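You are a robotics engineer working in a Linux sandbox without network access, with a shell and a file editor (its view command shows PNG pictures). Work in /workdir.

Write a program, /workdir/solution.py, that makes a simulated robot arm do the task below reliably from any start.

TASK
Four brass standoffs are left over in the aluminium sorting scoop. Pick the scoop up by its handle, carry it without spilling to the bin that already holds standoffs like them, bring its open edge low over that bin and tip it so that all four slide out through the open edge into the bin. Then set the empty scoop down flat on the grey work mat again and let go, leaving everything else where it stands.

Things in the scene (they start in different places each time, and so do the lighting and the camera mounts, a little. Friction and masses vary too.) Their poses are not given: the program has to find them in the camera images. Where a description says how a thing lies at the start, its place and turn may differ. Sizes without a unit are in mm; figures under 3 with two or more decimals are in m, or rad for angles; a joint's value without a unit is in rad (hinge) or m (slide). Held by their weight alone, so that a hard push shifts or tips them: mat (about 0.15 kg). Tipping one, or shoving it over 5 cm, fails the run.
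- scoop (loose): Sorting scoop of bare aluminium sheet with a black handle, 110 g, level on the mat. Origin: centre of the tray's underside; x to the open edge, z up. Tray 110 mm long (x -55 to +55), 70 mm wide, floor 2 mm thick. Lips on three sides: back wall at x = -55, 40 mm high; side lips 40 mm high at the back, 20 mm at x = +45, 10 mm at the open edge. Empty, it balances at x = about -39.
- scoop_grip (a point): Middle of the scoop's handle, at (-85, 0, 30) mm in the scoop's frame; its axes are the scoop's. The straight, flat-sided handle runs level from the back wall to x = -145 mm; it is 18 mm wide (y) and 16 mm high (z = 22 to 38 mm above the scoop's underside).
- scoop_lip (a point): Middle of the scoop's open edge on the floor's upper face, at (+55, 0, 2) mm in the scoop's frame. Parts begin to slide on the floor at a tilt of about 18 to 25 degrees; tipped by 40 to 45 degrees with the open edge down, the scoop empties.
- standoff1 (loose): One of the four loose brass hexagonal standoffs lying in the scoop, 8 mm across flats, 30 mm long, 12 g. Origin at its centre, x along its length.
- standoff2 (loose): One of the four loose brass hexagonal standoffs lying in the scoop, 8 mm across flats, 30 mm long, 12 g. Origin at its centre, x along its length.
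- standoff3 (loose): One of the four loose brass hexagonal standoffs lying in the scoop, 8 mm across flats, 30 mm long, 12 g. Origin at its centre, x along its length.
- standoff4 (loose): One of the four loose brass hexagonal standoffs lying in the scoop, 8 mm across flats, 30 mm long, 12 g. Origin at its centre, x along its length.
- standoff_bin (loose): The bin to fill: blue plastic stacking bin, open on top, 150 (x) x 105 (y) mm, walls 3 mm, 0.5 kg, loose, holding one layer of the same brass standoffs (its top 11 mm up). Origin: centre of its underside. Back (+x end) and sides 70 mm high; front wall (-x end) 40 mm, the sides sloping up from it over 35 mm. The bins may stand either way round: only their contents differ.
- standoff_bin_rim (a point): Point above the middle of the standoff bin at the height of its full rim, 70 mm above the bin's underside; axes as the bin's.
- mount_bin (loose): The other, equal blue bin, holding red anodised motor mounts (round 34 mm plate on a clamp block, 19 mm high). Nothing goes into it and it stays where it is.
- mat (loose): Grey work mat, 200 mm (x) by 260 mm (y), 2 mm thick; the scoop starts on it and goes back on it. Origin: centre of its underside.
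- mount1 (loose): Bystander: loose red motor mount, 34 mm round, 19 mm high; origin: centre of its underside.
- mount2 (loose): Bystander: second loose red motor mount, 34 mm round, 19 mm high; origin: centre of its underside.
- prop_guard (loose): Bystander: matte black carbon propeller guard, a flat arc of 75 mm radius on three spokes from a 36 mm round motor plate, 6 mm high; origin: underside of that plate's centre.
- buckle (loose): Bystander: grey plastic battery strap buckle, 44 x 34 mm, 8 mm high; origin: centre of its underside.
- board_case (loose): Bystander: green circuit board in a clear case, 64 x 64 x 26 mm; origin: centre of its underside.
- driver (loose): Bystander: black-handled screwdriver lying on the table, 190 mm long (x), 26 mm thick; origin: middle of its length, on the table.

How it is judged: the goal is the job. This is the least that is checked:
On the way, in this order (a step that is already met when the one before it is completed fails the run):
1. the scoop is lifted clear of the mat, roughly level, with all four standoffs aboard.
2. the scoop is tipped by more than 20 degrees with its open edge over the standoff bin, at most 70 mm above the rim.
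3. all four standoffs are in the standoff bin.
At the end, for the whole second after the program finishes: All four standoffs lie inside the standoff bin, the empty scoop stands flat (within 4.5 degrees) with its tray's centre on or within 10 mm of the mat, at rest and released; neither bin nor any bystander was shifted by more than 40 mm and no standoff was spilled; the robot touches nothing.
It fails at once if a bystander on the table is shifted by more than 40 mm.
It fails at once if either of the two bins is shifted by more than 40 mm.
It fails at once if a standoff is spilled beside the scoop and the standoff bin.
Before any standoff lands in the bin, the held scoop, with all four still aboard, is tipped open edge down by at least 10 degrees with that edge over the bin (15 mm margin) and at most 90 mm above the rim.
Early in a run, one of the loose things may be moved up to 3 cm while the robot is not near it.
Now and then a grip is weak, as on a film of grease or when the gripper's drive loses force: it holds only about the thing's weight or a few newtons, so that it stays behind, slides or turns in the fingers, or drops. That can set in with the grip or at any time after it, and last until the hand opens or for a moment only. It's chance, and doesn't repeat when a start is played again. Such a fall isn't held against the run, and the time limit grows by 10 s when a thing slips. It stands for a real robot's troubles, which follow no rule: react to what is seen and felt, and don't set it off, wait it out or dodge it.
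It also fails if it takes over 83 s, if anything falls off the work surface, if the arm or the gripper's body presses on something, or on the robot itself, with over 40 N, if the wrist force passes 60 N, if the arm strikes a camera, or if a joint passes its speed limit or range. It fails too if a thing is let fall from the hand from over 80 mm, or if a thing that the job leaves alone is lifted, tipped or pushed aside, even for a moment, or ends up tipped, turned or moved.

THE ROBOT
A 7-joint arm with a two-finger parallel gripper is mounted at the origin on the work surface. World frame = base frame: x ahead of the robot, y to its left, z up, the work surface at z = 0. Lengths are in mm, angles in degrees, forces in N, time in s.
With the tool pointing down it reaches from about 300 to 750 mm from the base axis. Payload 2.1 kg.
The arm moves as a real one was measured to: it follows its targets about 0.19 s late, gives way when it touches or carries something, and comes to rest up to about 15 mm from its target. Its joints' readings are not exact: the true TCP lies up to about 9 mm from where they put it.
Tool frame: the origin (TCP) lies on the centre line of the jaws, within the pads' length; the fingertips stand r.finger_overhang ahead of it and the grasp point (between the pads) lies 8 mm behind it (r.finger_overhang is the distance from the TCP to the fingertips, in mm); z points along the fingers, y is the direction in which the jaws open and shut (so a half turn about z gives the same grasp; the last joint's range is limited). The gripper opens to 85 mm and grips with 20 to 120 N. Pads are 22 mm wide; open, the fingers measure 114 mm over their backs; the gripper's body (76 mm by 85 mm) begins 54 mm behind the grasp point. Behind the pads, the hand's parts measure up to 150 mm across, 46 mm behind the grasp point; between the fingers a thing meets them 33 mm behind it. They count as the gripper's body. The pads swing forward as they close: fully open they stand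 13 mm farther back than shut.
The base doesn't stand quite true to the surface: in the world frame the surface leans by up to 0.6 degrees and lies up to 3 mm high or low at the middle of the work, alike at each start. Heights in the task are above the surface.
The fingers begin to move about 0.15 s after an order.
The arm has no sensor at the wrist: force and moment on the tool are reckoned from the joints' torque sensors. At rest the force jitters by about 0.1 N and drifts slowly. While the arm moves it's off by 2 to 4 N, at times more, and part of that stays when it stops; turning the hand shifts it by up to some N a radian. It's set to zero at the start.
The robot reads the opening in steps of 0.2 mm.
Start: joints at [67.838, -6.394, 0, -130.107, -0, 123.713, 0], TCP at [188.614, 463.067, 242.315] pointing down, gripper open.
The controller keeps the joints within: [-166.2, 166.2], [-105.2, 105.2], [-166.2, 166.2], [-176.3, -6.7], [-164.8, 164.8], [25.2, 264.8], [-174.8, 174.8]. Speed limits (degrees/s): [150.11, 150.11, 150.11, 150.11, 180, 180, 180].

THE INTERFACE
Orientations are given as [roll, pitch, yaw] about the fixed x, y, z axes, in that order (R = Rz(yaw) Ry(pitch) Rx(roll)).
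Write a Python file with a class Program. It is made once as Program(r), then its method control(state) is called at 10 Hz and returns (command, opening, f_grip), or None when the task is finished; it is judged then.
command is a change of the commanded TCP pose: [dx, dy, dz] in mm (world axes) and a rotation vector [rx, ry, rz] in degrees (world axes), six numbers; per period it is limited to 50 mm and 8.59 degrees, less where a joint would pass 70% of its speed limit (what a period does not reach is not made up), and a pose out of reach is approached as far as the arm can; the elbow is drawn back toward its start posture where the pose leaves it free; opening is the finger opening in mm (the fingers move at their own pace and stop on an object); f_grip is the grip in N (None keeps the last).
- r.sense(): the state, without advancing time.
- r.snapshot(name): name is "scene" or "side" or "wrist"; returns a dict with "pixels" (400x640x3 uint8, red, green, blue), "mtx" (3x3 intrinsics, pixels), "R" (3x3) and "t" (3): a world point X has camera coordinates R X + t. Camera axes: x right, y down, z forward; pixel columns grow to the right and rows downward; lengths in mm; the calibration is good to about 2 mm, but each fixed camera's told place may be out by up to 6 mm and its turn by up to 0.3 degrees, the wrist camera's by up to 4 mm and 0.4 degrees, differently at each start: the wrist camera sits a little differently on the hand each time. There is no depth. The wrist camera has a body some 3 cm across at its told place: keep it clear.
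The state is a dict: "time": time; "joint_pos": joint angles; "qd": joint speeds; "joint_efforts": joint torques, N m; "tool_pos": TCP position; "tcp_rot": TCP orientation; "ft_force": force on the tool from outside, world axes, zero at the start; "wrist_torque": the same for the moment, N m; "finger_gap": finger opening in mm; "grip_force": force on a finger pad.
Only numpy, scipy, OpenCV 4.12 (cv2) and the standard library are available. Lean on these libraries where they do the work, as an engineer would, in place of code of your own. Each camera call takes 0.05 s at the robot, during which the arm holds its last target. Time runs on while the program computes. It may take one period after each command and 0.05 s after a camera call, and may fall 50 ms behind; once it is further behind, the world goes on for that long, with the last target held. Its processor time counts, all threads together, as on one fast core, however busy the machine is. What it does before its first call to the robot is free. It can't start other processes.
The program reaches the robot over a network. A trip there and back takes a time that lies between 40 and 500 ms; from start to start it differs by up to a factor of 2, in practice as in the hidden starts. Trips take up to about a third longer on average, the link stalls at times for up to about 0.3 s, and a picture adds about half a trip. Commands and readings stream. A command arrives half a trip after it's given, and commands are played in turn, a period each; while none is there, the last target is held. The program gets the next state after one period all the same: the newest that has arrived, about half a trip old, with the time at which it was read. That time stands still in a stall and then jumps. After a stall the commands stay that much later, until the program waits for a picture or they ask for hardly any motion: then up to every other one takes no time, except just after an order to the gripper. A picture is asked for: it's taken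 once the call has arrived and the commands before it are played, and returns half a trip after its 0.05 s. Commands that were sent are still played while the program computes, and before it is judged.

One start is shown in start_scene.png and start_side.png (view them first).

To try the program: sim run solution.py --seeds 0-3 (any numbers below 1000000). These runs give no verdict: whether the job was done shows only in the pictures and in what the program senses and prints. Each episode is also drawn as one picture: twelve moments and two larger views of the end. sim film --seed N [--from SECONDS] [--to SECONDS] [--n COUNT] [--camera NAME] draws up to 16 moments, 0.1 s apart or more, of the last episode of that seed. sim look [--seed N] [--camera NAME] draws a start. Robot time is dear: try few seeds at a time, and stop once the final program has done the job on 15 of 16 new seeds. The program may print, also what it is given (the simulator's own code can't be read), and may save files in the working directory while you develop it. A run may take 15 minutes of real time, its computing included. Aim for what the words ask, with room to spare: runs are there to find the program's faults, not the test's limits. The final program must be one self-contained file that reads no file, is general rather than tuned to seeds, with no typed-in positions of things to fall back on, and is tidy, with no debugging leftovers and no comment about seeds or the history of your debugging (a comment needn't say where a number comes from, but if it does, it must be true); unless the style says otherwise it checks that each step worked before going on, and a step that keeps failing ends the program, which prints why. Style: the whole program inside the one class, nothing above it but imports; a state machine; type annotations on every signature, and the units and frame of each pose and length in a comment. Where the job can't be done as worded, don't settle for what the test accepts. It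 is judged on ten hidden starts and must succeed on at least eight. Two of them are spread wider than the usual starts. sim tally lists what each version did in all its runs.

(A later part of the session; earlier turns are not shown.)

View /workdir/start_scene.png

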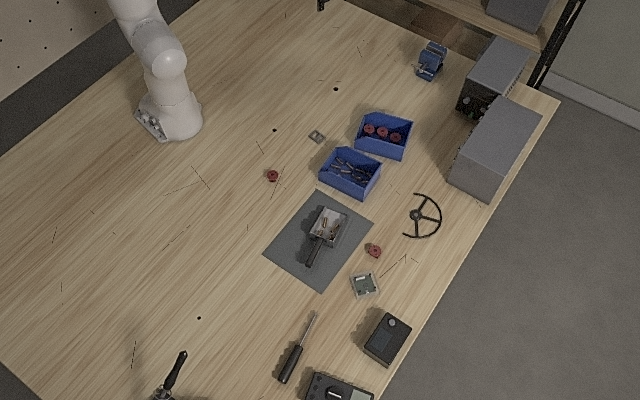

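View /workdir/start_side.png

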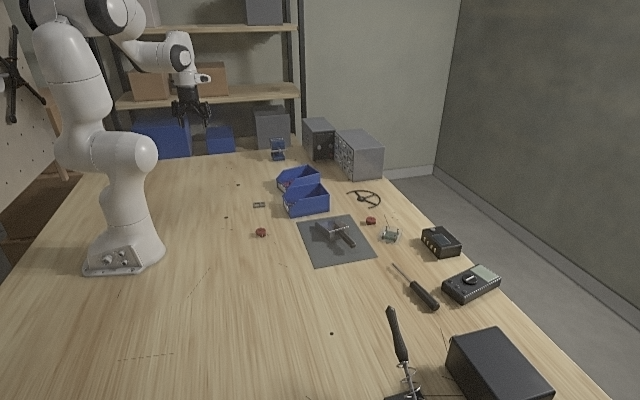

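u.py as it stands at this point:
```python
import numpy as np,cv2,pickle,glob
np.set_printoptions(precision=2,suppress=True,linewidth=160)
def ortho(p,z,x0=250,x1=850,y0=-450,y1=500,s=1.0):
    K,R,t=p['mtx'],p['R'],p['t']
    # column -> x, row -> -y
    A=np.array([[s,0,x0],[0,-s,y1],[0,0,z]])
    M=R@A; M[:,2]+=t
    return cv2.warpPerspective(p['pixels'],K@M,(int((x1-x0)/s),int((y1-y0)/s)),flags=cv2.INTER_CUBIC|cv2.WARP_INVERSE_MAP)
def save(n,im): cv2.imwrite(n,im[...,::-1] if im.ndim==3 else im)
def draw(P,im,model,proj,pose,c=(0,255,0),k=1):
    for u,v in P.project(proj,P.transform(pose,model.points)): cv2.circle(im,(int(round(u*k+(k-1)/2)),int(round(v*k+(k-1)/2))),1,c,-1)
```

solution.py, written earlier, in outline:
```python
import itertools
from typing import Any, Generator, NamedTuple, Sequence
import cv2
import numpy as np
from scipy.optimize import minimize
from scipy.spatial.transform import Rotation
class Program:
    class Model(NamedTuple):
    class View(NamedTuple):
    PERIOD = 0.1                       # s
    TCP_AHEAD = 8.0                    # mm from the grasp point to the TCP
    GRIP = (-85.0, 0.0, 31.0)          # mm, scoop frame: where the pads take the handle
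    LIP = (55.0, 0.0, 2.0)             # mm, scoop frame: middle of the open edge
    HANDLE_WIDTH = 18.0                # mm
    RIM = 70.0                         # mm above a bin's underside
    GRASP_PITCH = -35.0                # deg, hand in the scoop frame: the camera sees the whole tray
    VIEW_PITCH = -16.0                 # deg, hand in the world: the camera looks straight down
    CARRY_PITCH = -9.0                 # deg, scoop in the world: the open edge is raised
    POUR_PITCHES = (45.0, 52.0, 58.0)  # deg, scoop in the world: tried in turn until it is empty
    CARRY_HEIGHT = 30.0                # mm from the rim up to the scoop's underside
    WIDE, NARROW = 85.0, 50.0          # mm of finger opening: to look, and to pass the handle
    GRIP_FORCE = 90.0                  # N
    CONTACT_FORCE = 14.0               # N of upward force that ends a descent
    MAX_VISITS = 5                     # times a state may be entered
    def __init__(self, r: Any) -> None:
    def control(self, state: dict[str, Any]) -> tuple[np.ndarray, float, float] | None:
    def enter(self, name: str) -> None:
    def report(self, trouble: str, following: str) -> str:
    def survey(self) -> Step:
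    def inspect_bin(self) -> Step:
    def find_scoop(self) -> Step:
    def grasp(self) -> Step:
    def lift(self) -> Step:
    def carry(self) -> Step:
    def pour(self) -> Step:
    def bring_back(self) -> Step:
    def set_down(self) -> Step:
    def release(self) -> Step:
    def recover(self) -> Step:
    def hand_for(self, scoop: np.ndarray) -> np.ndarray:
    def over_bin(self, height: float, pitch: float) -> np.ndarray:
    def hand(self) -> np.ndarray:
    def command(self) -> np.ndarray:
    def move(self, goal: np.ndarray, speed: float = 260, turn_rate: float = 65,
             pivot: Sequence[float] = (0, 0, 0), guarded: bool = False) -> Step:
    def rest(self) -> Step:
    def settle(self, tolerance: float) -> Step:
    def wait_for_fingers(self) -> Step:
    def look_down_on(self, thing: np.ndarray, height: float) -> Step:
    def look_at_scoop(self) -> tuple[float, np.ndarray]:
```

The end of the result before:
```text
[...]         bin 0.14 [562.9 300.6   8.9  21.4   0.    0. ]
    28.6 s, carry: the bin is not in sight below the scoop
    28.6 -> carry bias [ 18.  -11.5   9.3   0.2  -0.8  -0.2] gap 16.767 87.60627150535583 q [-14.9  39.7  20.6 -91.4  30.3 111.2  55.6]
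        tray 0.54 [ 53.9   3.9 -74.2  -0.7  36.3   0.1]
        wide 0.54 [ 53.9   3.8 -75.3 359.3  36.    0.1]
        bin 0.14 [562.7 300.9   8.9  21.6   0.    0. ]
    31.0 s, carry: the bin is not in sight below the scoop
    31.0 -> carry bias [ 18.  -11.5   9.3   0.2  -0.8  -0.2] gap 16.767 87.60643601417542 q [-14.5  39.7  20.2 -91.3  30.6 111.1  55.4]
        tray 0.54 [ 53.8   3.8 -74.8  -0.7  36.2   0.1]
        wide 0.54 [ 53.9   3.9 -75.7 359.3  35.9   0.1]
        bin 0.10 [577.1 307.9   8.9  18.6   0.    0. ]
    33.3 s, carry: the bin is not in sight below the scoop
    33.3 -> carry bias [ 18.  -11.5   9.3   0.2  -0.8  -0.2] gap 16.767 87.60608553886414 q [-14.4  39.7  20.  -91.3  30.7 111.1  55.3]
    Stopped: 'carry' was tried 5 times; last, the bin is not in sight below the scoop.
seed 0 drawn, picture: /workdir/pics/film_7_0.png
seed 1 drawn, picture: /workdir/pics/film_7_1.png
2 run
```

```bash
cd /workdir; cat > show.py <<'E'
from u import *; import solution,sys
P=solution.Program(None)
def sheet(shots,n=None):
    o=[]
    for s in shots:
        im=s['pixels'].copy()
        for pts,pr,(sc,pose) in s['fits']:
            for u,v in P.project(pr,P.transform(pose,pts)): cv2.circle(im,(int(round(u)),int(round(v))),1,(0,255,0),-1)
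        cv2.putText(im,f"{s['state']} {s['time']:.1f}",(5,20),0,0.7,(255,255,0),2); o.append(im)
    return o
def grid(o,c=3):
    o=o+[0*o[0]]*(-len(o)%c); save('m.png',np.vstack([np.hstack(o[i:i+c]) for i in range(0,len(o),c)]))
if __name__=='__main__':
    a,b=map(int,sys.argv[1].split(':')); o=[]
    for f in sys.argv[2:]: o+=sheet(pickle.load(open(f,'rb'))[0][a:b])
    grid(o)
E
python3 show.py 2:9 d/r1799216388814861722.pkl d/r1799216388381084451.pkl
```

View /workdir/m.png

View /workdir/pics/film_7_1.png

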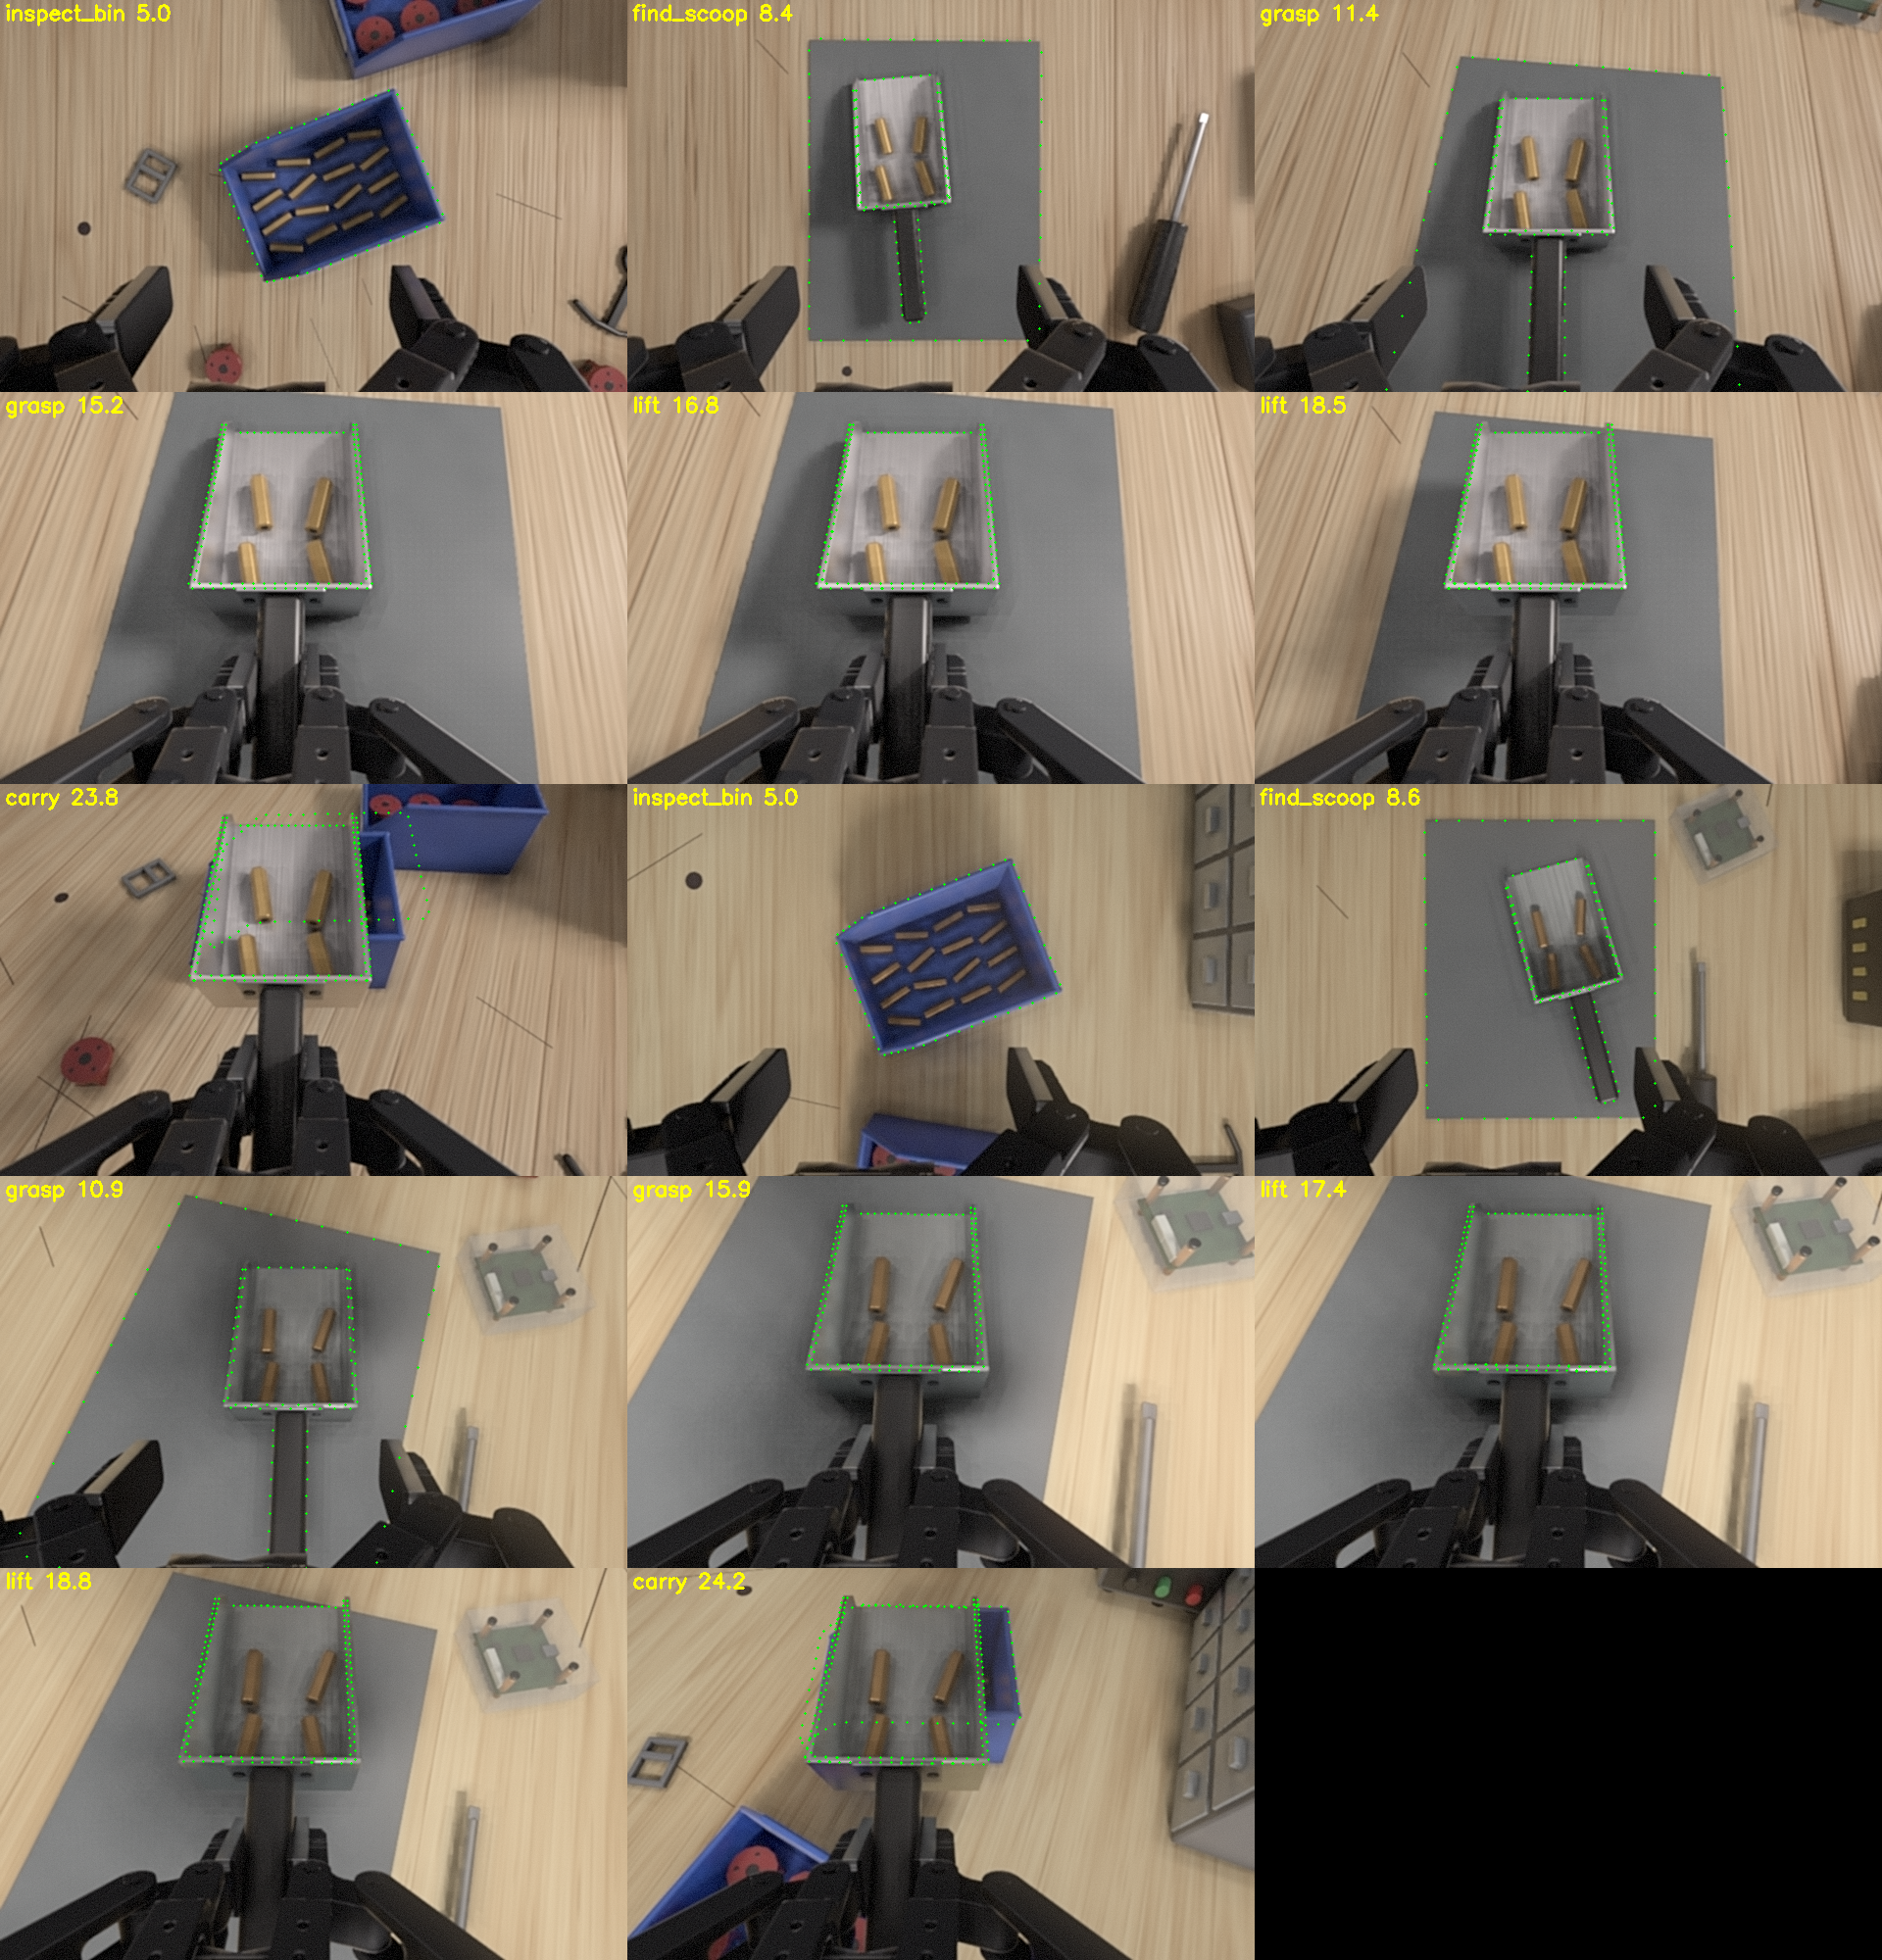

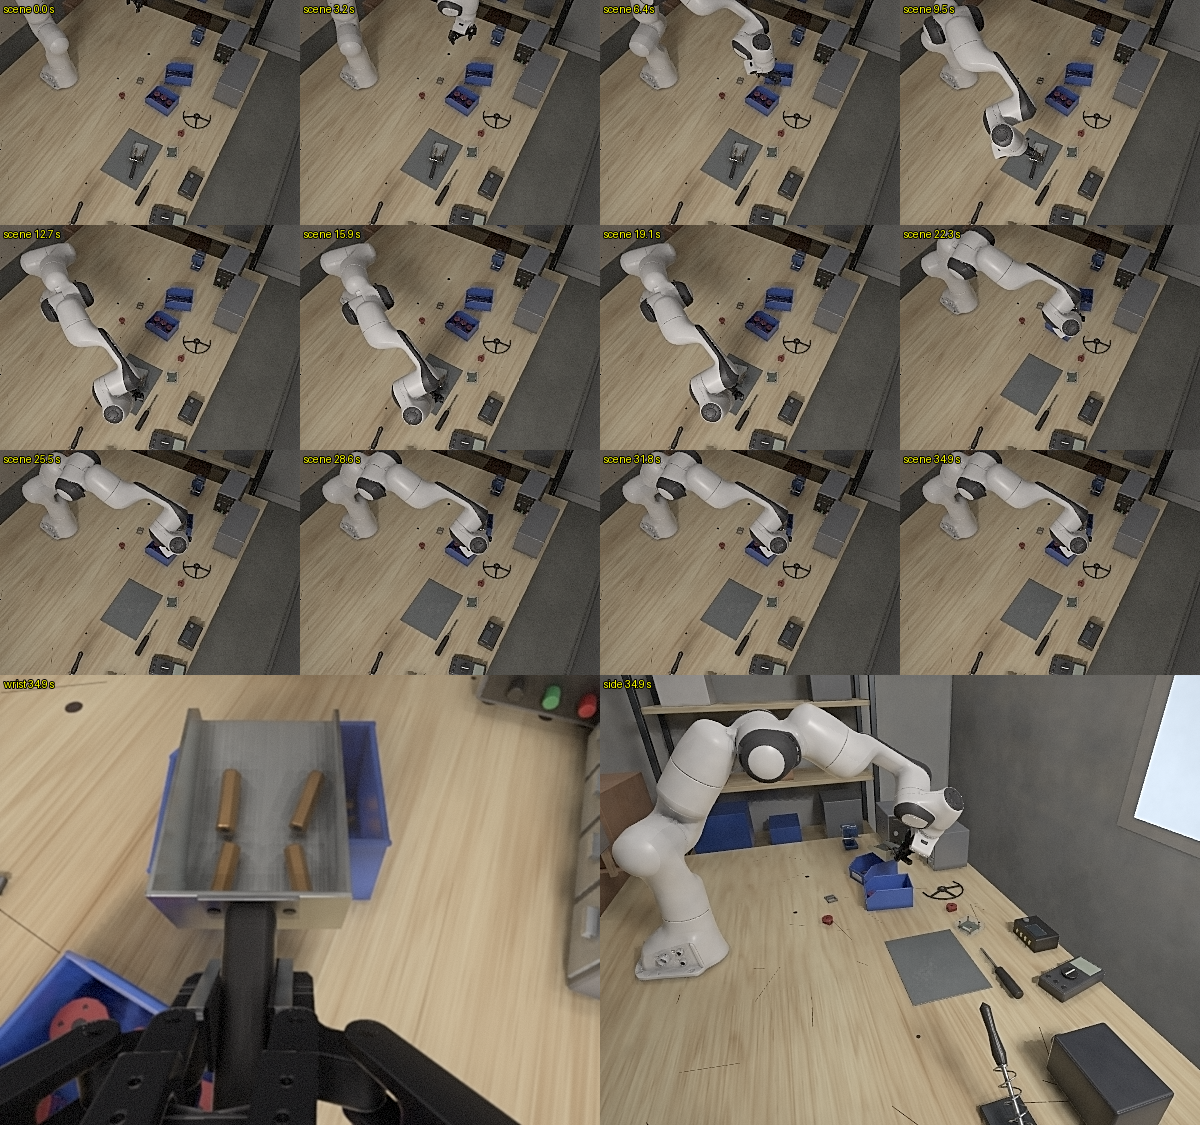

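```bash
cd /workdir; cat > t5.py <<'E'
from u import *; import solution
from scipy.spatial.transform import Rotation as Rot
P=solution.Program(None)
DH=[(0,333,0),(0,0,-90),(0,316,90),(82.5,0,90),(-82.5,384,-90),(0,0,90),(88,0,90)]
def fk(q):
    T=np.eye(4);o=[]
    for (a,d,al),t in zip(DH,q):
        A=np.eye(4);A[:3,:3]=Rot.from_euler('x',al,degrees=True).as_matrix();A[0,3]=a
        B=np.eye(4);B[:3,:3]=Rot.from_euler('z',t,degrees=True).as_matrix();B[2,3]=d
        T=T@A@B;o.append(T)
    return o
for f in sorted(glob.glob('d/r*.pkl')):
    sh,log,_=pickle.load(open(f,'rb'))
    for st,n,tg in log[:260:15]:
        o=fk(st['joint_pos']); P.reading=st; h=P.hand(); M=P.matrix(h)
        L=np.linalg.inv(M)@o[6][:,3]
        d=o[6][:3,3]-[0,0,333]; z=M[:3,2]; al=d@z; ac=np.linalg.norm(d-al*z)
        print(n,h,L[:3],'true',round(np.linalg.norm(o[4][:3,3]-[0,0,333])),'est',round(np.hypot(al,ac-88)),st['joint_pos'][3].round())
sh,log,_=pickle.load(open('d/r1799216388381084451.pkl','rb'))
for st,n,tg in log:
    if 10<st['time']<19: P.reading=st; print(round(st['time'],2),n,(P.hand()-tg),st['ft_force'],st['wrist_torque'],st['finger_gap'],round(st['grip_force'],1))
E
python3 t5.py
```

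```text
survey [188.51 462.81 249.15 247.84  -0.13  -0.  ] [  0.    0.  261.4] true 449 est 449 -130.0
inspect_bin [268.63 419.76 239.02 215.49  -2.17   0.22] [  0.    0.  261.4] true 453 est 453 -129.0
inspect_bin [473.09 308.86 221.22 126.01 -11.79   0.54] [ -0.   -0.  261.4] true 508 est 506 -117.0
inspect_bin [553.31 270.96 212.46  90.63 -15.25   0.83] [  0.   -0.  261.4] true 524 est 521 -114.0
find_scoop [581.24  40.23 195.95  89.01 -15.07  -0.22] [ -0.    0.  261.4] true 508 est 505 -117.0
find_scoop [ 591.84 -284.2   181.59   88.93  -15.44   -0.53] [  0.   -0.  261.4] true 611 est 609 -91.0
grasp [ 612.78 -279.58   53.06  103.08  -35.05    2.62] [  0.   -0.  261.4] true 705 est 704 -50.0
grasp [ 621.59 -285.86   72.69  105.51  -34.66    0.42] [  0.   -0.  261.4] true 711 est 710 -45.0
grasp [ 625.45 -285.92   28.77  105.33  -34.62    0.07] [  0.   -0.  261.4] true 714 est 714 -41.0
grasp [ 626.39 -287.54   25.95  105.33  -34.87   -0.22] [  0.   -0.  261.4] true 716 est 716 -38.0
lift [ 625.81 -287.05   26.67  105.14  -35.01   -0.01] [  0.   -0.  261.4] true 716 est 716 -38.0
lift [ 629.06 -289.28   52.18  105.14  -34.72   -0.4 ] [  0.   -0.  261.4] true 716 est 716 -38.0
carry [ 610.38 -279.5   125.96  105.13  -42.19   -0.32] [  0.   -0.  261.4] true 719 est 719 -29.0
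carry [615.52 -39.82 129.38 110.25 -44.58  -0.92] [  0.   -0.  261.4] true 630 est 629 -85.0
carry [608.88 181.37 129.14 113.27 -44.45  -0.49] [  0.    0.  261.4] true 598 est 594 -95.0
carry [627.42 167.49 135.81 112.5  -42.43  -1.31] [  0.    0.  261.4] true 608 est 604 -92.0
carry [625.9  170.18 131.11 112.08 -43.45  -0.96] [ -0.    0.  261.4] true 608 est 604 -92.0
carry [626.   170.35 129.78 112.04 -43.51  -0.96] [  0.   -0.  261.4] true 609 est 604 -91.0
survey [188.51 462.8  249.15 247.84  -0.13   0.  ] [  0.    0.  261.4] true 449 est 449 -130.0
inspect_bin [249.39 411.09 236.85 219.72  -2.49   0.42] [ -0.    0.  261.4] true 438 est 438 -132.0
inspect_bin [412.46 216.96 224.45 128.8  -11.6    0.72] [ -0.    0.  261.4] true 424 est 423 -135.0
find_scoop [477.72 143.25 213.91  90.81 -15.23   0.85] [ -0.    0.  261.4] true 424 est 421 -135.0
find_scoop [ 507.27 -140.79  197.07   89.23  -14.63   -0.52] [ -0.    0.  261.4] true 476 est 474 -124.0
find_scoop [ 537.54 -335.89  180.47   90.1   -15.52   -0.64] [  0.   -0.  261.4] true 597 est 595 -95.0
grasp [ 527.46 -341.09   79.33   94.74  -33.78   -0.13] [  0.   -0.  261.4] true 647 est 645 -79.0
grasp [ 523.16 -340.2    85.19   95.51  -35.22   -0.14] [  0.   -0.  261.4] true 649 est 648 -78.0
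grasp [ 520.09 -335.47   33.42   94.98  -36.21    1.19] [  0.   -0.  261.4] true 652 est 651 -77.0
lift [ 526.48 -339.93   28.57   95.53  -34.97   -0.13] [  0.   -0.  261.4] true 653 est 652 -77.0
lift [ 532.06 -344.58   34.89   96.17  -34.34   -1.13] [  0.   -0.  261.4] true 655 est 654 -76.0
carry [ 532.19 -345.4    71.65   96.44  -34.85   -1.15] [  0.   -0.  261.4] true 656 est 655 -75.0
carry [ 551.37 -213.24  118.69  103.66  -45.46   -1.04] [  0.   -0.  261.4] true 638 est 636 -82.0
carry [561.59  26.46 119.88 113.89 -45.37  -0.35] [  0.   -0.  261.4] true 576 est 572 -101.0
carry [556.04  32.9  129.22 112.26 -45.42   0.18] [  0.    0.  261.4] true 568 est 563 -103.0
carry [556.8   33.21 128.   111.46 -45.18   0.66] [  0.    0.  261.4] true 568 est 562 -103.0
carry [557.3   33.2  127.58 111.05 -45.01   0.88] [  0.    0.  261.4] true 568 est 562 -103.0
carry [557.57  33.16 127.36 110.84 -44.92   0.99] [  0.    0.  261.4] true 568 est 562 -103.0
10.05 grasp [-26.14  18.09 -38.69  -3.74  -0.93   5.01] [-2.73  2.64 -3.44] [-0.81 -0.22 -0.21] 85.077 0.0
10.15 grasp [-11.63   9.5  -30.36  -2.25  -0.05   2.62] [-2.56  2.18 -0.45] [-0.65 -0.15 -0.26] 85.077 0.0
10.24 grasp [ -3.97   4.23 -14.86  -1.19   0.63   1.12] [-4.34  2.35  1.11] [-0.48  0.03 -0.3 ] 85.077 0.0
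10.34 grasp [ 0.72  1.07 -2.6  -0.43  1.07  0.07] [-3.54  1.85  1.49] [-0.51 -0.02 -0.27] 85.077 0.0
10.45 grasp [ 2.06 -0.04  1.6  -0.12  1.23 -0.28] [-3.58  2.57  1.27] [-0.54 -0.01 -0.23] 85.077 0.0
10.54 grasp [ 1.85  0.14  1.21 -0.04  1.19 -0.28] [-3.84  2.86  0.27] [-0.51 -0.01 -0.24] 85.077 0.0
10.64 grasp [ 1.38  0.75 -0.31  0.03  1.07 -0.21] [-3.55  2.27  0.3 ] [-0.57 -0.02 -0.22] 85.077 0.0
10.75 grasp [ 0.94  1.28 -1.68  0.09  0.96 -0.15] [-3.25  1.77  0.41] [-0.61 -0.05 -0.2 ] 85.077 0.0
10.83 grasp [ 0.72  1.46 -2.14  0.14  0.92 -0.15] [-2.88  2.02  0.72] [-0.62 -0.07 -0.19] 85.077 0.0
10.95 grasp [ 0.6   1.43 -2.08  0.24  0.9  -0.19] [-2.93  2.11  0.62] [-0.59 -0.06 -0.18] 85.077 0.0
11.28 grasp [ 0.42  1.24 -0.61  0.32  0.87 -0.24] [-2.98  1.94  0.28] [-0.59 -0.08 -0.19] 85.077 0.0
11.36 grasp [ 0.37  1.12  2.09  0.33  0.86 -0.25] [-2.76  1.91  0.28] [-0.58 -0.08 -0.17] 85.077 0.0
11.47 grasp [ 0.22  0.97  6.04  0.34  0.87 -0.22] [-2.62  1.62  0.48] [-0.6  -0.1  -0.17] 80.523 0.0
11.57 grasp [-0.08  0.95 10.61  0.36  0.85 -0.17] [-2.6   1.95  0.4 ] [-0.59 -0.09 -0.17] 68.103 0.0
11.66 grasp [-0.66  1.06 15.1   0.36  0.77 -0.07] [-3.24  1.43  0.7 ] [-0.63 -0.06 -0.2 ] 54.855 0.0
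11.76 grasp [-1.7   1.41 18.69  0.33  0.61  0.12] [-3.37  2.37  0.07] [-0.53 -0.05 -0.22] 50.094 0.0
11.87 grasp [-3.29  2.12 20.76  0.24  0.34  0.42] [-3.77  0.93  0.94] [-0.68 -0.02 -0.22] 50.094 0.0
11.97 grasp [-4.87  2.86 21.98  0.12  0.07  0.73] [-3.2   1.63  1.3 ] [-0.65 -0.06 -0.19] 50.094 0.0
12.07 grasp [-5.59  3.23 21.79 -0.01 -0.06  0.91] [-3.55  1.28  1.86] [-0.73 -0.04 -0.22] 50.094 0.0
12.17 grasp [-5.83  3.51 20.36 -0.12 -0.11  1.02] [-3.31  2.34  0.27] [-0.58 -0.08 -0.21] 50.094 0.0
12.28 grasp [-5.9   3.85 17.31 -0.24 -0.14  1.11] [-4.2   2.31  1.57] [-0.66  0.   -0.26] 50.094 0.0
12.36 grasp [-5.91  4.09 14.85 -0.31 -0.16  1.16] [-4.02  1.61  1.1 ] [-0.69 -0.01 -0.25] 50.094 0.0
12.47 grasp [-5.85  4.4   9.56 -0.39 -0.18  1.21] [-3.81  2.62  1.81] [-0.65 -0.03 -0.24] 50.094 0.0
12.57 grasp [-5.74  4.59  5.37 -0.43 -0.18  1.24] [-4.3   3.01  1.82] [-0.64  0.01 -0.27] 50.094 0.0
12.68 grasp [-5.61  4.68  2.54 -0.43 -0.18  1.23] [-4.2   3.33  2.18] [-0.64  0.01 -0.27] 50.094 0.0
12.78 grasp [-5.44  4.64  1.22 -0.41 -0.18  1.2 ] [-4.85  2.76  1.6 ] [-0.64  0.04 -0.3 ] 50.094 0.0
12.86 grasp [-5.24  4.47  1.08 -0.37 -0.16  1.15] [-4.58  2.82  1.5 ] [-0.61  0.02 -0.29] 50.094 0.0
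12.97 grasp [-4.91  4.12  1.56 -0.3  -0.1   1.07] [-4.08  2.61  1.25] [-0.6   0.   -0.26] 50.094 0.0
13.07 grasp [-4.72  3.91  1.9  -0.26 -0.07  1.02] [-4.1   2.27  1.36] [-0.63  0.   -0.25] 50.094 0.0
13.18 grasp [-4.65  3.8   2.08 -0.22 -0.05  0.99] [-4.37  2.13  1.1 ] [-0.63 -0.   -0.27] 50.094 0.0
13.28 grasp [-2.91  2.97  2.25 -0.09  0.09  0.65] [-3.84  3.29  1.08] [-0.54  0.   -0.2 ] 50.094 0.0
13.36 grasp [0.19 1.18 1.84 0.11 0.38 0.07] [-3.63  2.07  1.37] [-0.62 -0.02 -0.25] 50.094 0.0
13.47 grasp [ 2.32 -0.57  0.01  0.21  0.59 -0.38] [-3.65  3.01  1.5 ] [-0.58 -0.01 -0.24] 50.094 0.0
13.57 grasp [ 3.05 -1.41 -1.71  0.23  0.64 -0.57] [-3.66  2.61  0.85] [-0.59 -0.01 -0.22] 50.094 0.0
13.67 grasp [ 3.47 -1.83 -2.66  0.26  0.67 -0.68] [-3.66  2.67  0.74] [-0.58 -0.   -0.23] 50.094 0.0
13.77 grasp [ 3.86 -2.06 -2.83  0.31  0.71 -0.76] [-3.67  3.04  0.02] [-0.52 -0.02 -0.24] 50.094 0.0
13.88 grasp [ 4.23 -2.21 -2.56  0.37  0.76 -0.83] [-3.82  3.31 -0.11] [-0.47 -0.01 -0.25] 50.094 0.0
13.97 grasp [ 4.45 -2.28 -2.25  0.42  0.8  -0.87] [-4.11  3.26 -0.17] [-0.48  0.02 -0.26] 50.094 0.0
14.06 grasp [ 4.53 -2.31 -2.11  0.45  0.82 -0.89] [-4.09  3.29 -0.1 ] [-0.49  0.02 -0.26] 50.094 0.0
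14.17 grasp [ 4.42 -2.24 -2.01  0.45  0.79 -0.88] [-3.86  3.19  0.22] [-0.5   0.   -0.27] 50.094 0.0
14.27 grasp [ 3.49 -1.73 -1.75  0.38  0.6  -0.71] [-3.66  3.02  0.12] [-0.52 -0.01 -0.23] 50.094 0.0
14.38 grasp [ 3.05 -1.66 -1.59  0.34  0.51 -0.65] [-4.3   2.68  0.  ] [-0.53  0.02 -0.26] 50.094 0.0
14.47 grasp [ 2.92 -1.7  -1.5   0.33  0.49 -0.64] [-4.38  2.66 -0.17] [-0.51  0.03 -0.27] 50.094 0.0
14.57 grasp [ 2.89 -1.7  -1.45  0.32  0.48 -0.64] [-4.28  2.79 -0.21] [-0.52  0.03 -0.27] 50.094 0.0
14.66 grasp [ 2.91 -1.68 -1.41  0.32  0.48 -0.63] [-4.33  2.86 -0.23] [-0.5   0.03 -0.26] 50.094 0.0
14.77 grasp [ 2.32 -1.21 -1.25  0.24  0.36 -0.49] [-4.36  2.36 -0.27] [-0.55  0.03 -0.28] 50.094 0.0
14.88 grasp [ 1.12 -0.44 -0.98  0.1   0.13 -0.22] [-3.82  2.96 -0.09] [-0.51 -0.01 -0.23] 50.094 0.0
14.97 grasp [ 0.75 -0.27 -0.88  0.05  0.06 -0.14] [-4.19  2.74  0.32] [-0.56  0.01 -0.25] 50.094 0.0
15.07 grasp [ 0.61 -0.24 -0.82  0.03  0.03 -0.11] [-3.97  2.47  0.15] [-0.57  0.01 -0.24] 50.094 0.0
15.17 grasp [ 0.57 -0.25 -0.79  0.02  0.02 -0.1 ] [-4.18  2.21  0.34] [-0.58  0.01 -0.25] 50.094 0.0
15.27 grasp [ 0.58 -0.24 -0.75  0.01  0.02 -0.1 ] [-4.14  2.32  0.13] [-0.58  0.   -0.25] 50.094 0.0
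15.37 grasp [ 0.59 -0.23 -0.73  0.01  0.03 -0.1 ] [-4.03  2.24  0.23] [-0.58 -0.   -0.25] 48.645 0.0
15.47 grasp [ 0.59 -0.21 -0.71  0.01  0.02 -0.1 ] [-4.01  2.17  0.1 ] [-0.58 -0.   -0.24] 34.155 0.0
15.53 grasp [ 0.62 -0.18 -0.67  0.01  0.02 -0.1 ] [-3.41  2.12  0.11] [-0.6 -0.1 -0.3] 24.218999999999998 0.1
15.68 grasp [ 0.54  0.04 -0.34 -0.03 -0.02 -0.05] [-4.16  1.96 -0.33] [-0.65 -0.01 -0.32] 16.767 87.6
15.78 grasp [ 0.54  0.03 -0.35 -0.05 -0.01 -0.03] [-4.11  2.03 -0.46] [-0.63 -0.03 -0.33] 16.767 87.6
15.88 grasp [ 0.53  0.03 -0.35 -0.06 -0.01 -0.02] [-4.21  1.93 -0.42] [-0.63 -0.02 -0.34] 16.767 87.6
16.21 lift [ 0.49  0.05 -1.33 -0.07 -0.   -0.  ] [-4.33  1.69 -0.3 ] [-0.65 -0.01 -0.35] 16.767 87.6
16.31 lift [ 0.42  0.04 -3.85 -0.06  0.    0.  ] [-4.43  1.83 -0.27] [-0.64 -0.   -0.35] 16.767 87.6
16.4 lift [ 0.31  0.03 -7.29 -0.05  0.    0.01] [-4.48  1.73 -0.49] [-0.68 -0.   -0.34] 16.767 87.6
16.48 lift [  0.21   0.03 -11.02  -0.04   0.     0.01] [-4.71  1.87 -0.9 ] [-0.73  0.01 -0.31] 16.767 87.6
16.59 lift [  0.12   0.02 -14.41  -0.03  -0.     0.01] [-4.87  1.98 -1.52] [-0.85  0.01 -0.29] 16.767 87.5
16.7 lift [  0.15  -0.06 -16.74  -0.03  -0.01  -0.02] [-5.18  1.78 -1.73] [-0.97 -0.01 -0.31] 16.767 87.5
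16.81 lift [  0.66  -0.34 -16.8   -0.04   0.03  -0.12] [-5.2   1.52 -1.91] [-1.   -0.01 -0.31] 16.767 87.5
16.91 lift [  1.24  -0.67 -14.9   -0.06   0.08  -0.21] [-4.3   1.92 -2.52] [-0.92 -0.07 -0.25] 16.767 87.5
17.0 lift [  1.63  -0.95 -12.59  -0.06   0.13  -0.26] [-4.82  2.02 -1.83] [-0.92 -0.03 -0.28] 16.767 87.5
17.11 lift [  1.97  -1.23 -10.34  -0.05   0.18  -0.29] [-4.17  2.4  -1.56] [-0.89 -0.07 -0.26] 16.767 87.5
17.21 lift [ 2.12 -1.33 -9.42 -0.04  0.21 -0.3 ] [-4.37  3.33 -1.39] [-0.85 -0.06 -0.28] 16.767 87.5
17.3 lift [ 2.11 -1.33 -9.35 -0.05  0.21 -0.3 ] [-4.43  3.07 -1.68] [-0.89 -0.05 -0.27] 16.767 87.5
17.41 lift [ 2.08 -1.32 -9.34 -0.05  0.2  -0.29] [-4.34  3.06 -1.76] [-0.88 -0.06 -0.26] 16.767 87.5
17.73 lift [  2.06  -1.3  -11.11  -0.05   0.19  -0.29] [-4.18  3.2  -1.63] [-0.86 -0.07 -0.27] 16.767 87.5
17.82 lift [  2.06  -1.3  -15.69  -0.05   0.19  -0.29] [-4.23  3.26 -1.6 ] [-0.86 -0.07 -0.27] 16.767 87.5
17.93 lift [  2.07  -1.27 -21.86  -0.05   0.19  -0.29] [-4.41  3.44 -1.62] [-0.87 -0.07 -0.28] 16.767 87.5
18.02 lift [  2.13  -1.21 -27.75  -0.05   0.17  -0.29] [-4.65  3.17 -2.11] [-0.89 -0.04 -0.28] 16.767 87.5
18.12 lift [  2.35  -1.33 -30.87  -0.05   0.17  -0.3 ] [-3.91  1.58 -1.61] [-1.   -0.08 -0.22] 16.767 87.5
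18.23 lift [  2.77  -1.69 -30.09  -0.04   0.22  -0.34] [-4.72  0.85 -1.77] [-1.04 -0.05 -0.26] 16.767 87.5
18.33 lift [  3.26  -2.21 -24.41  -0.02   0.29  -0.37] [-4.57  1.91 -1.62] [-0.96 -0.03 -0.27] 16.767 87.5
18.43 lift [  3.65  -2.71 -17.27  -0.     0.38  -0.4 ] [-4.6   2.33 -2.15] [-0.86 -0.04 -0.29] 16.767 87.5
18.52 lift [  3.92  -3.11 -11.86   0.01   0.45  -0.41] [-4.24  2.59 -1.33] [-0.85 -0.06 -0.26] 16.767 87.5
18.63 lift [ 4.1  -3.42 -8.2   0.02  0.52 -0.42] [-3.47  2.22 -1.56] [-0.87 -0.11 -0.22] 16.767 87.5
18.73 lift [ 4.12 -3.45 -7.52  0.02  0.53 -0.42] [-3.2   1.9  -1.78] [-0.91 -0.14 -0.2 ] 16.767 87.5
18.83 lift [ 3.94 -3.31 -7.78  0.01  0.5  -0.38] [-3.26  1.87 -1.89] [-0.95 -0.14 -0.2 ] 16.767 87.5
```

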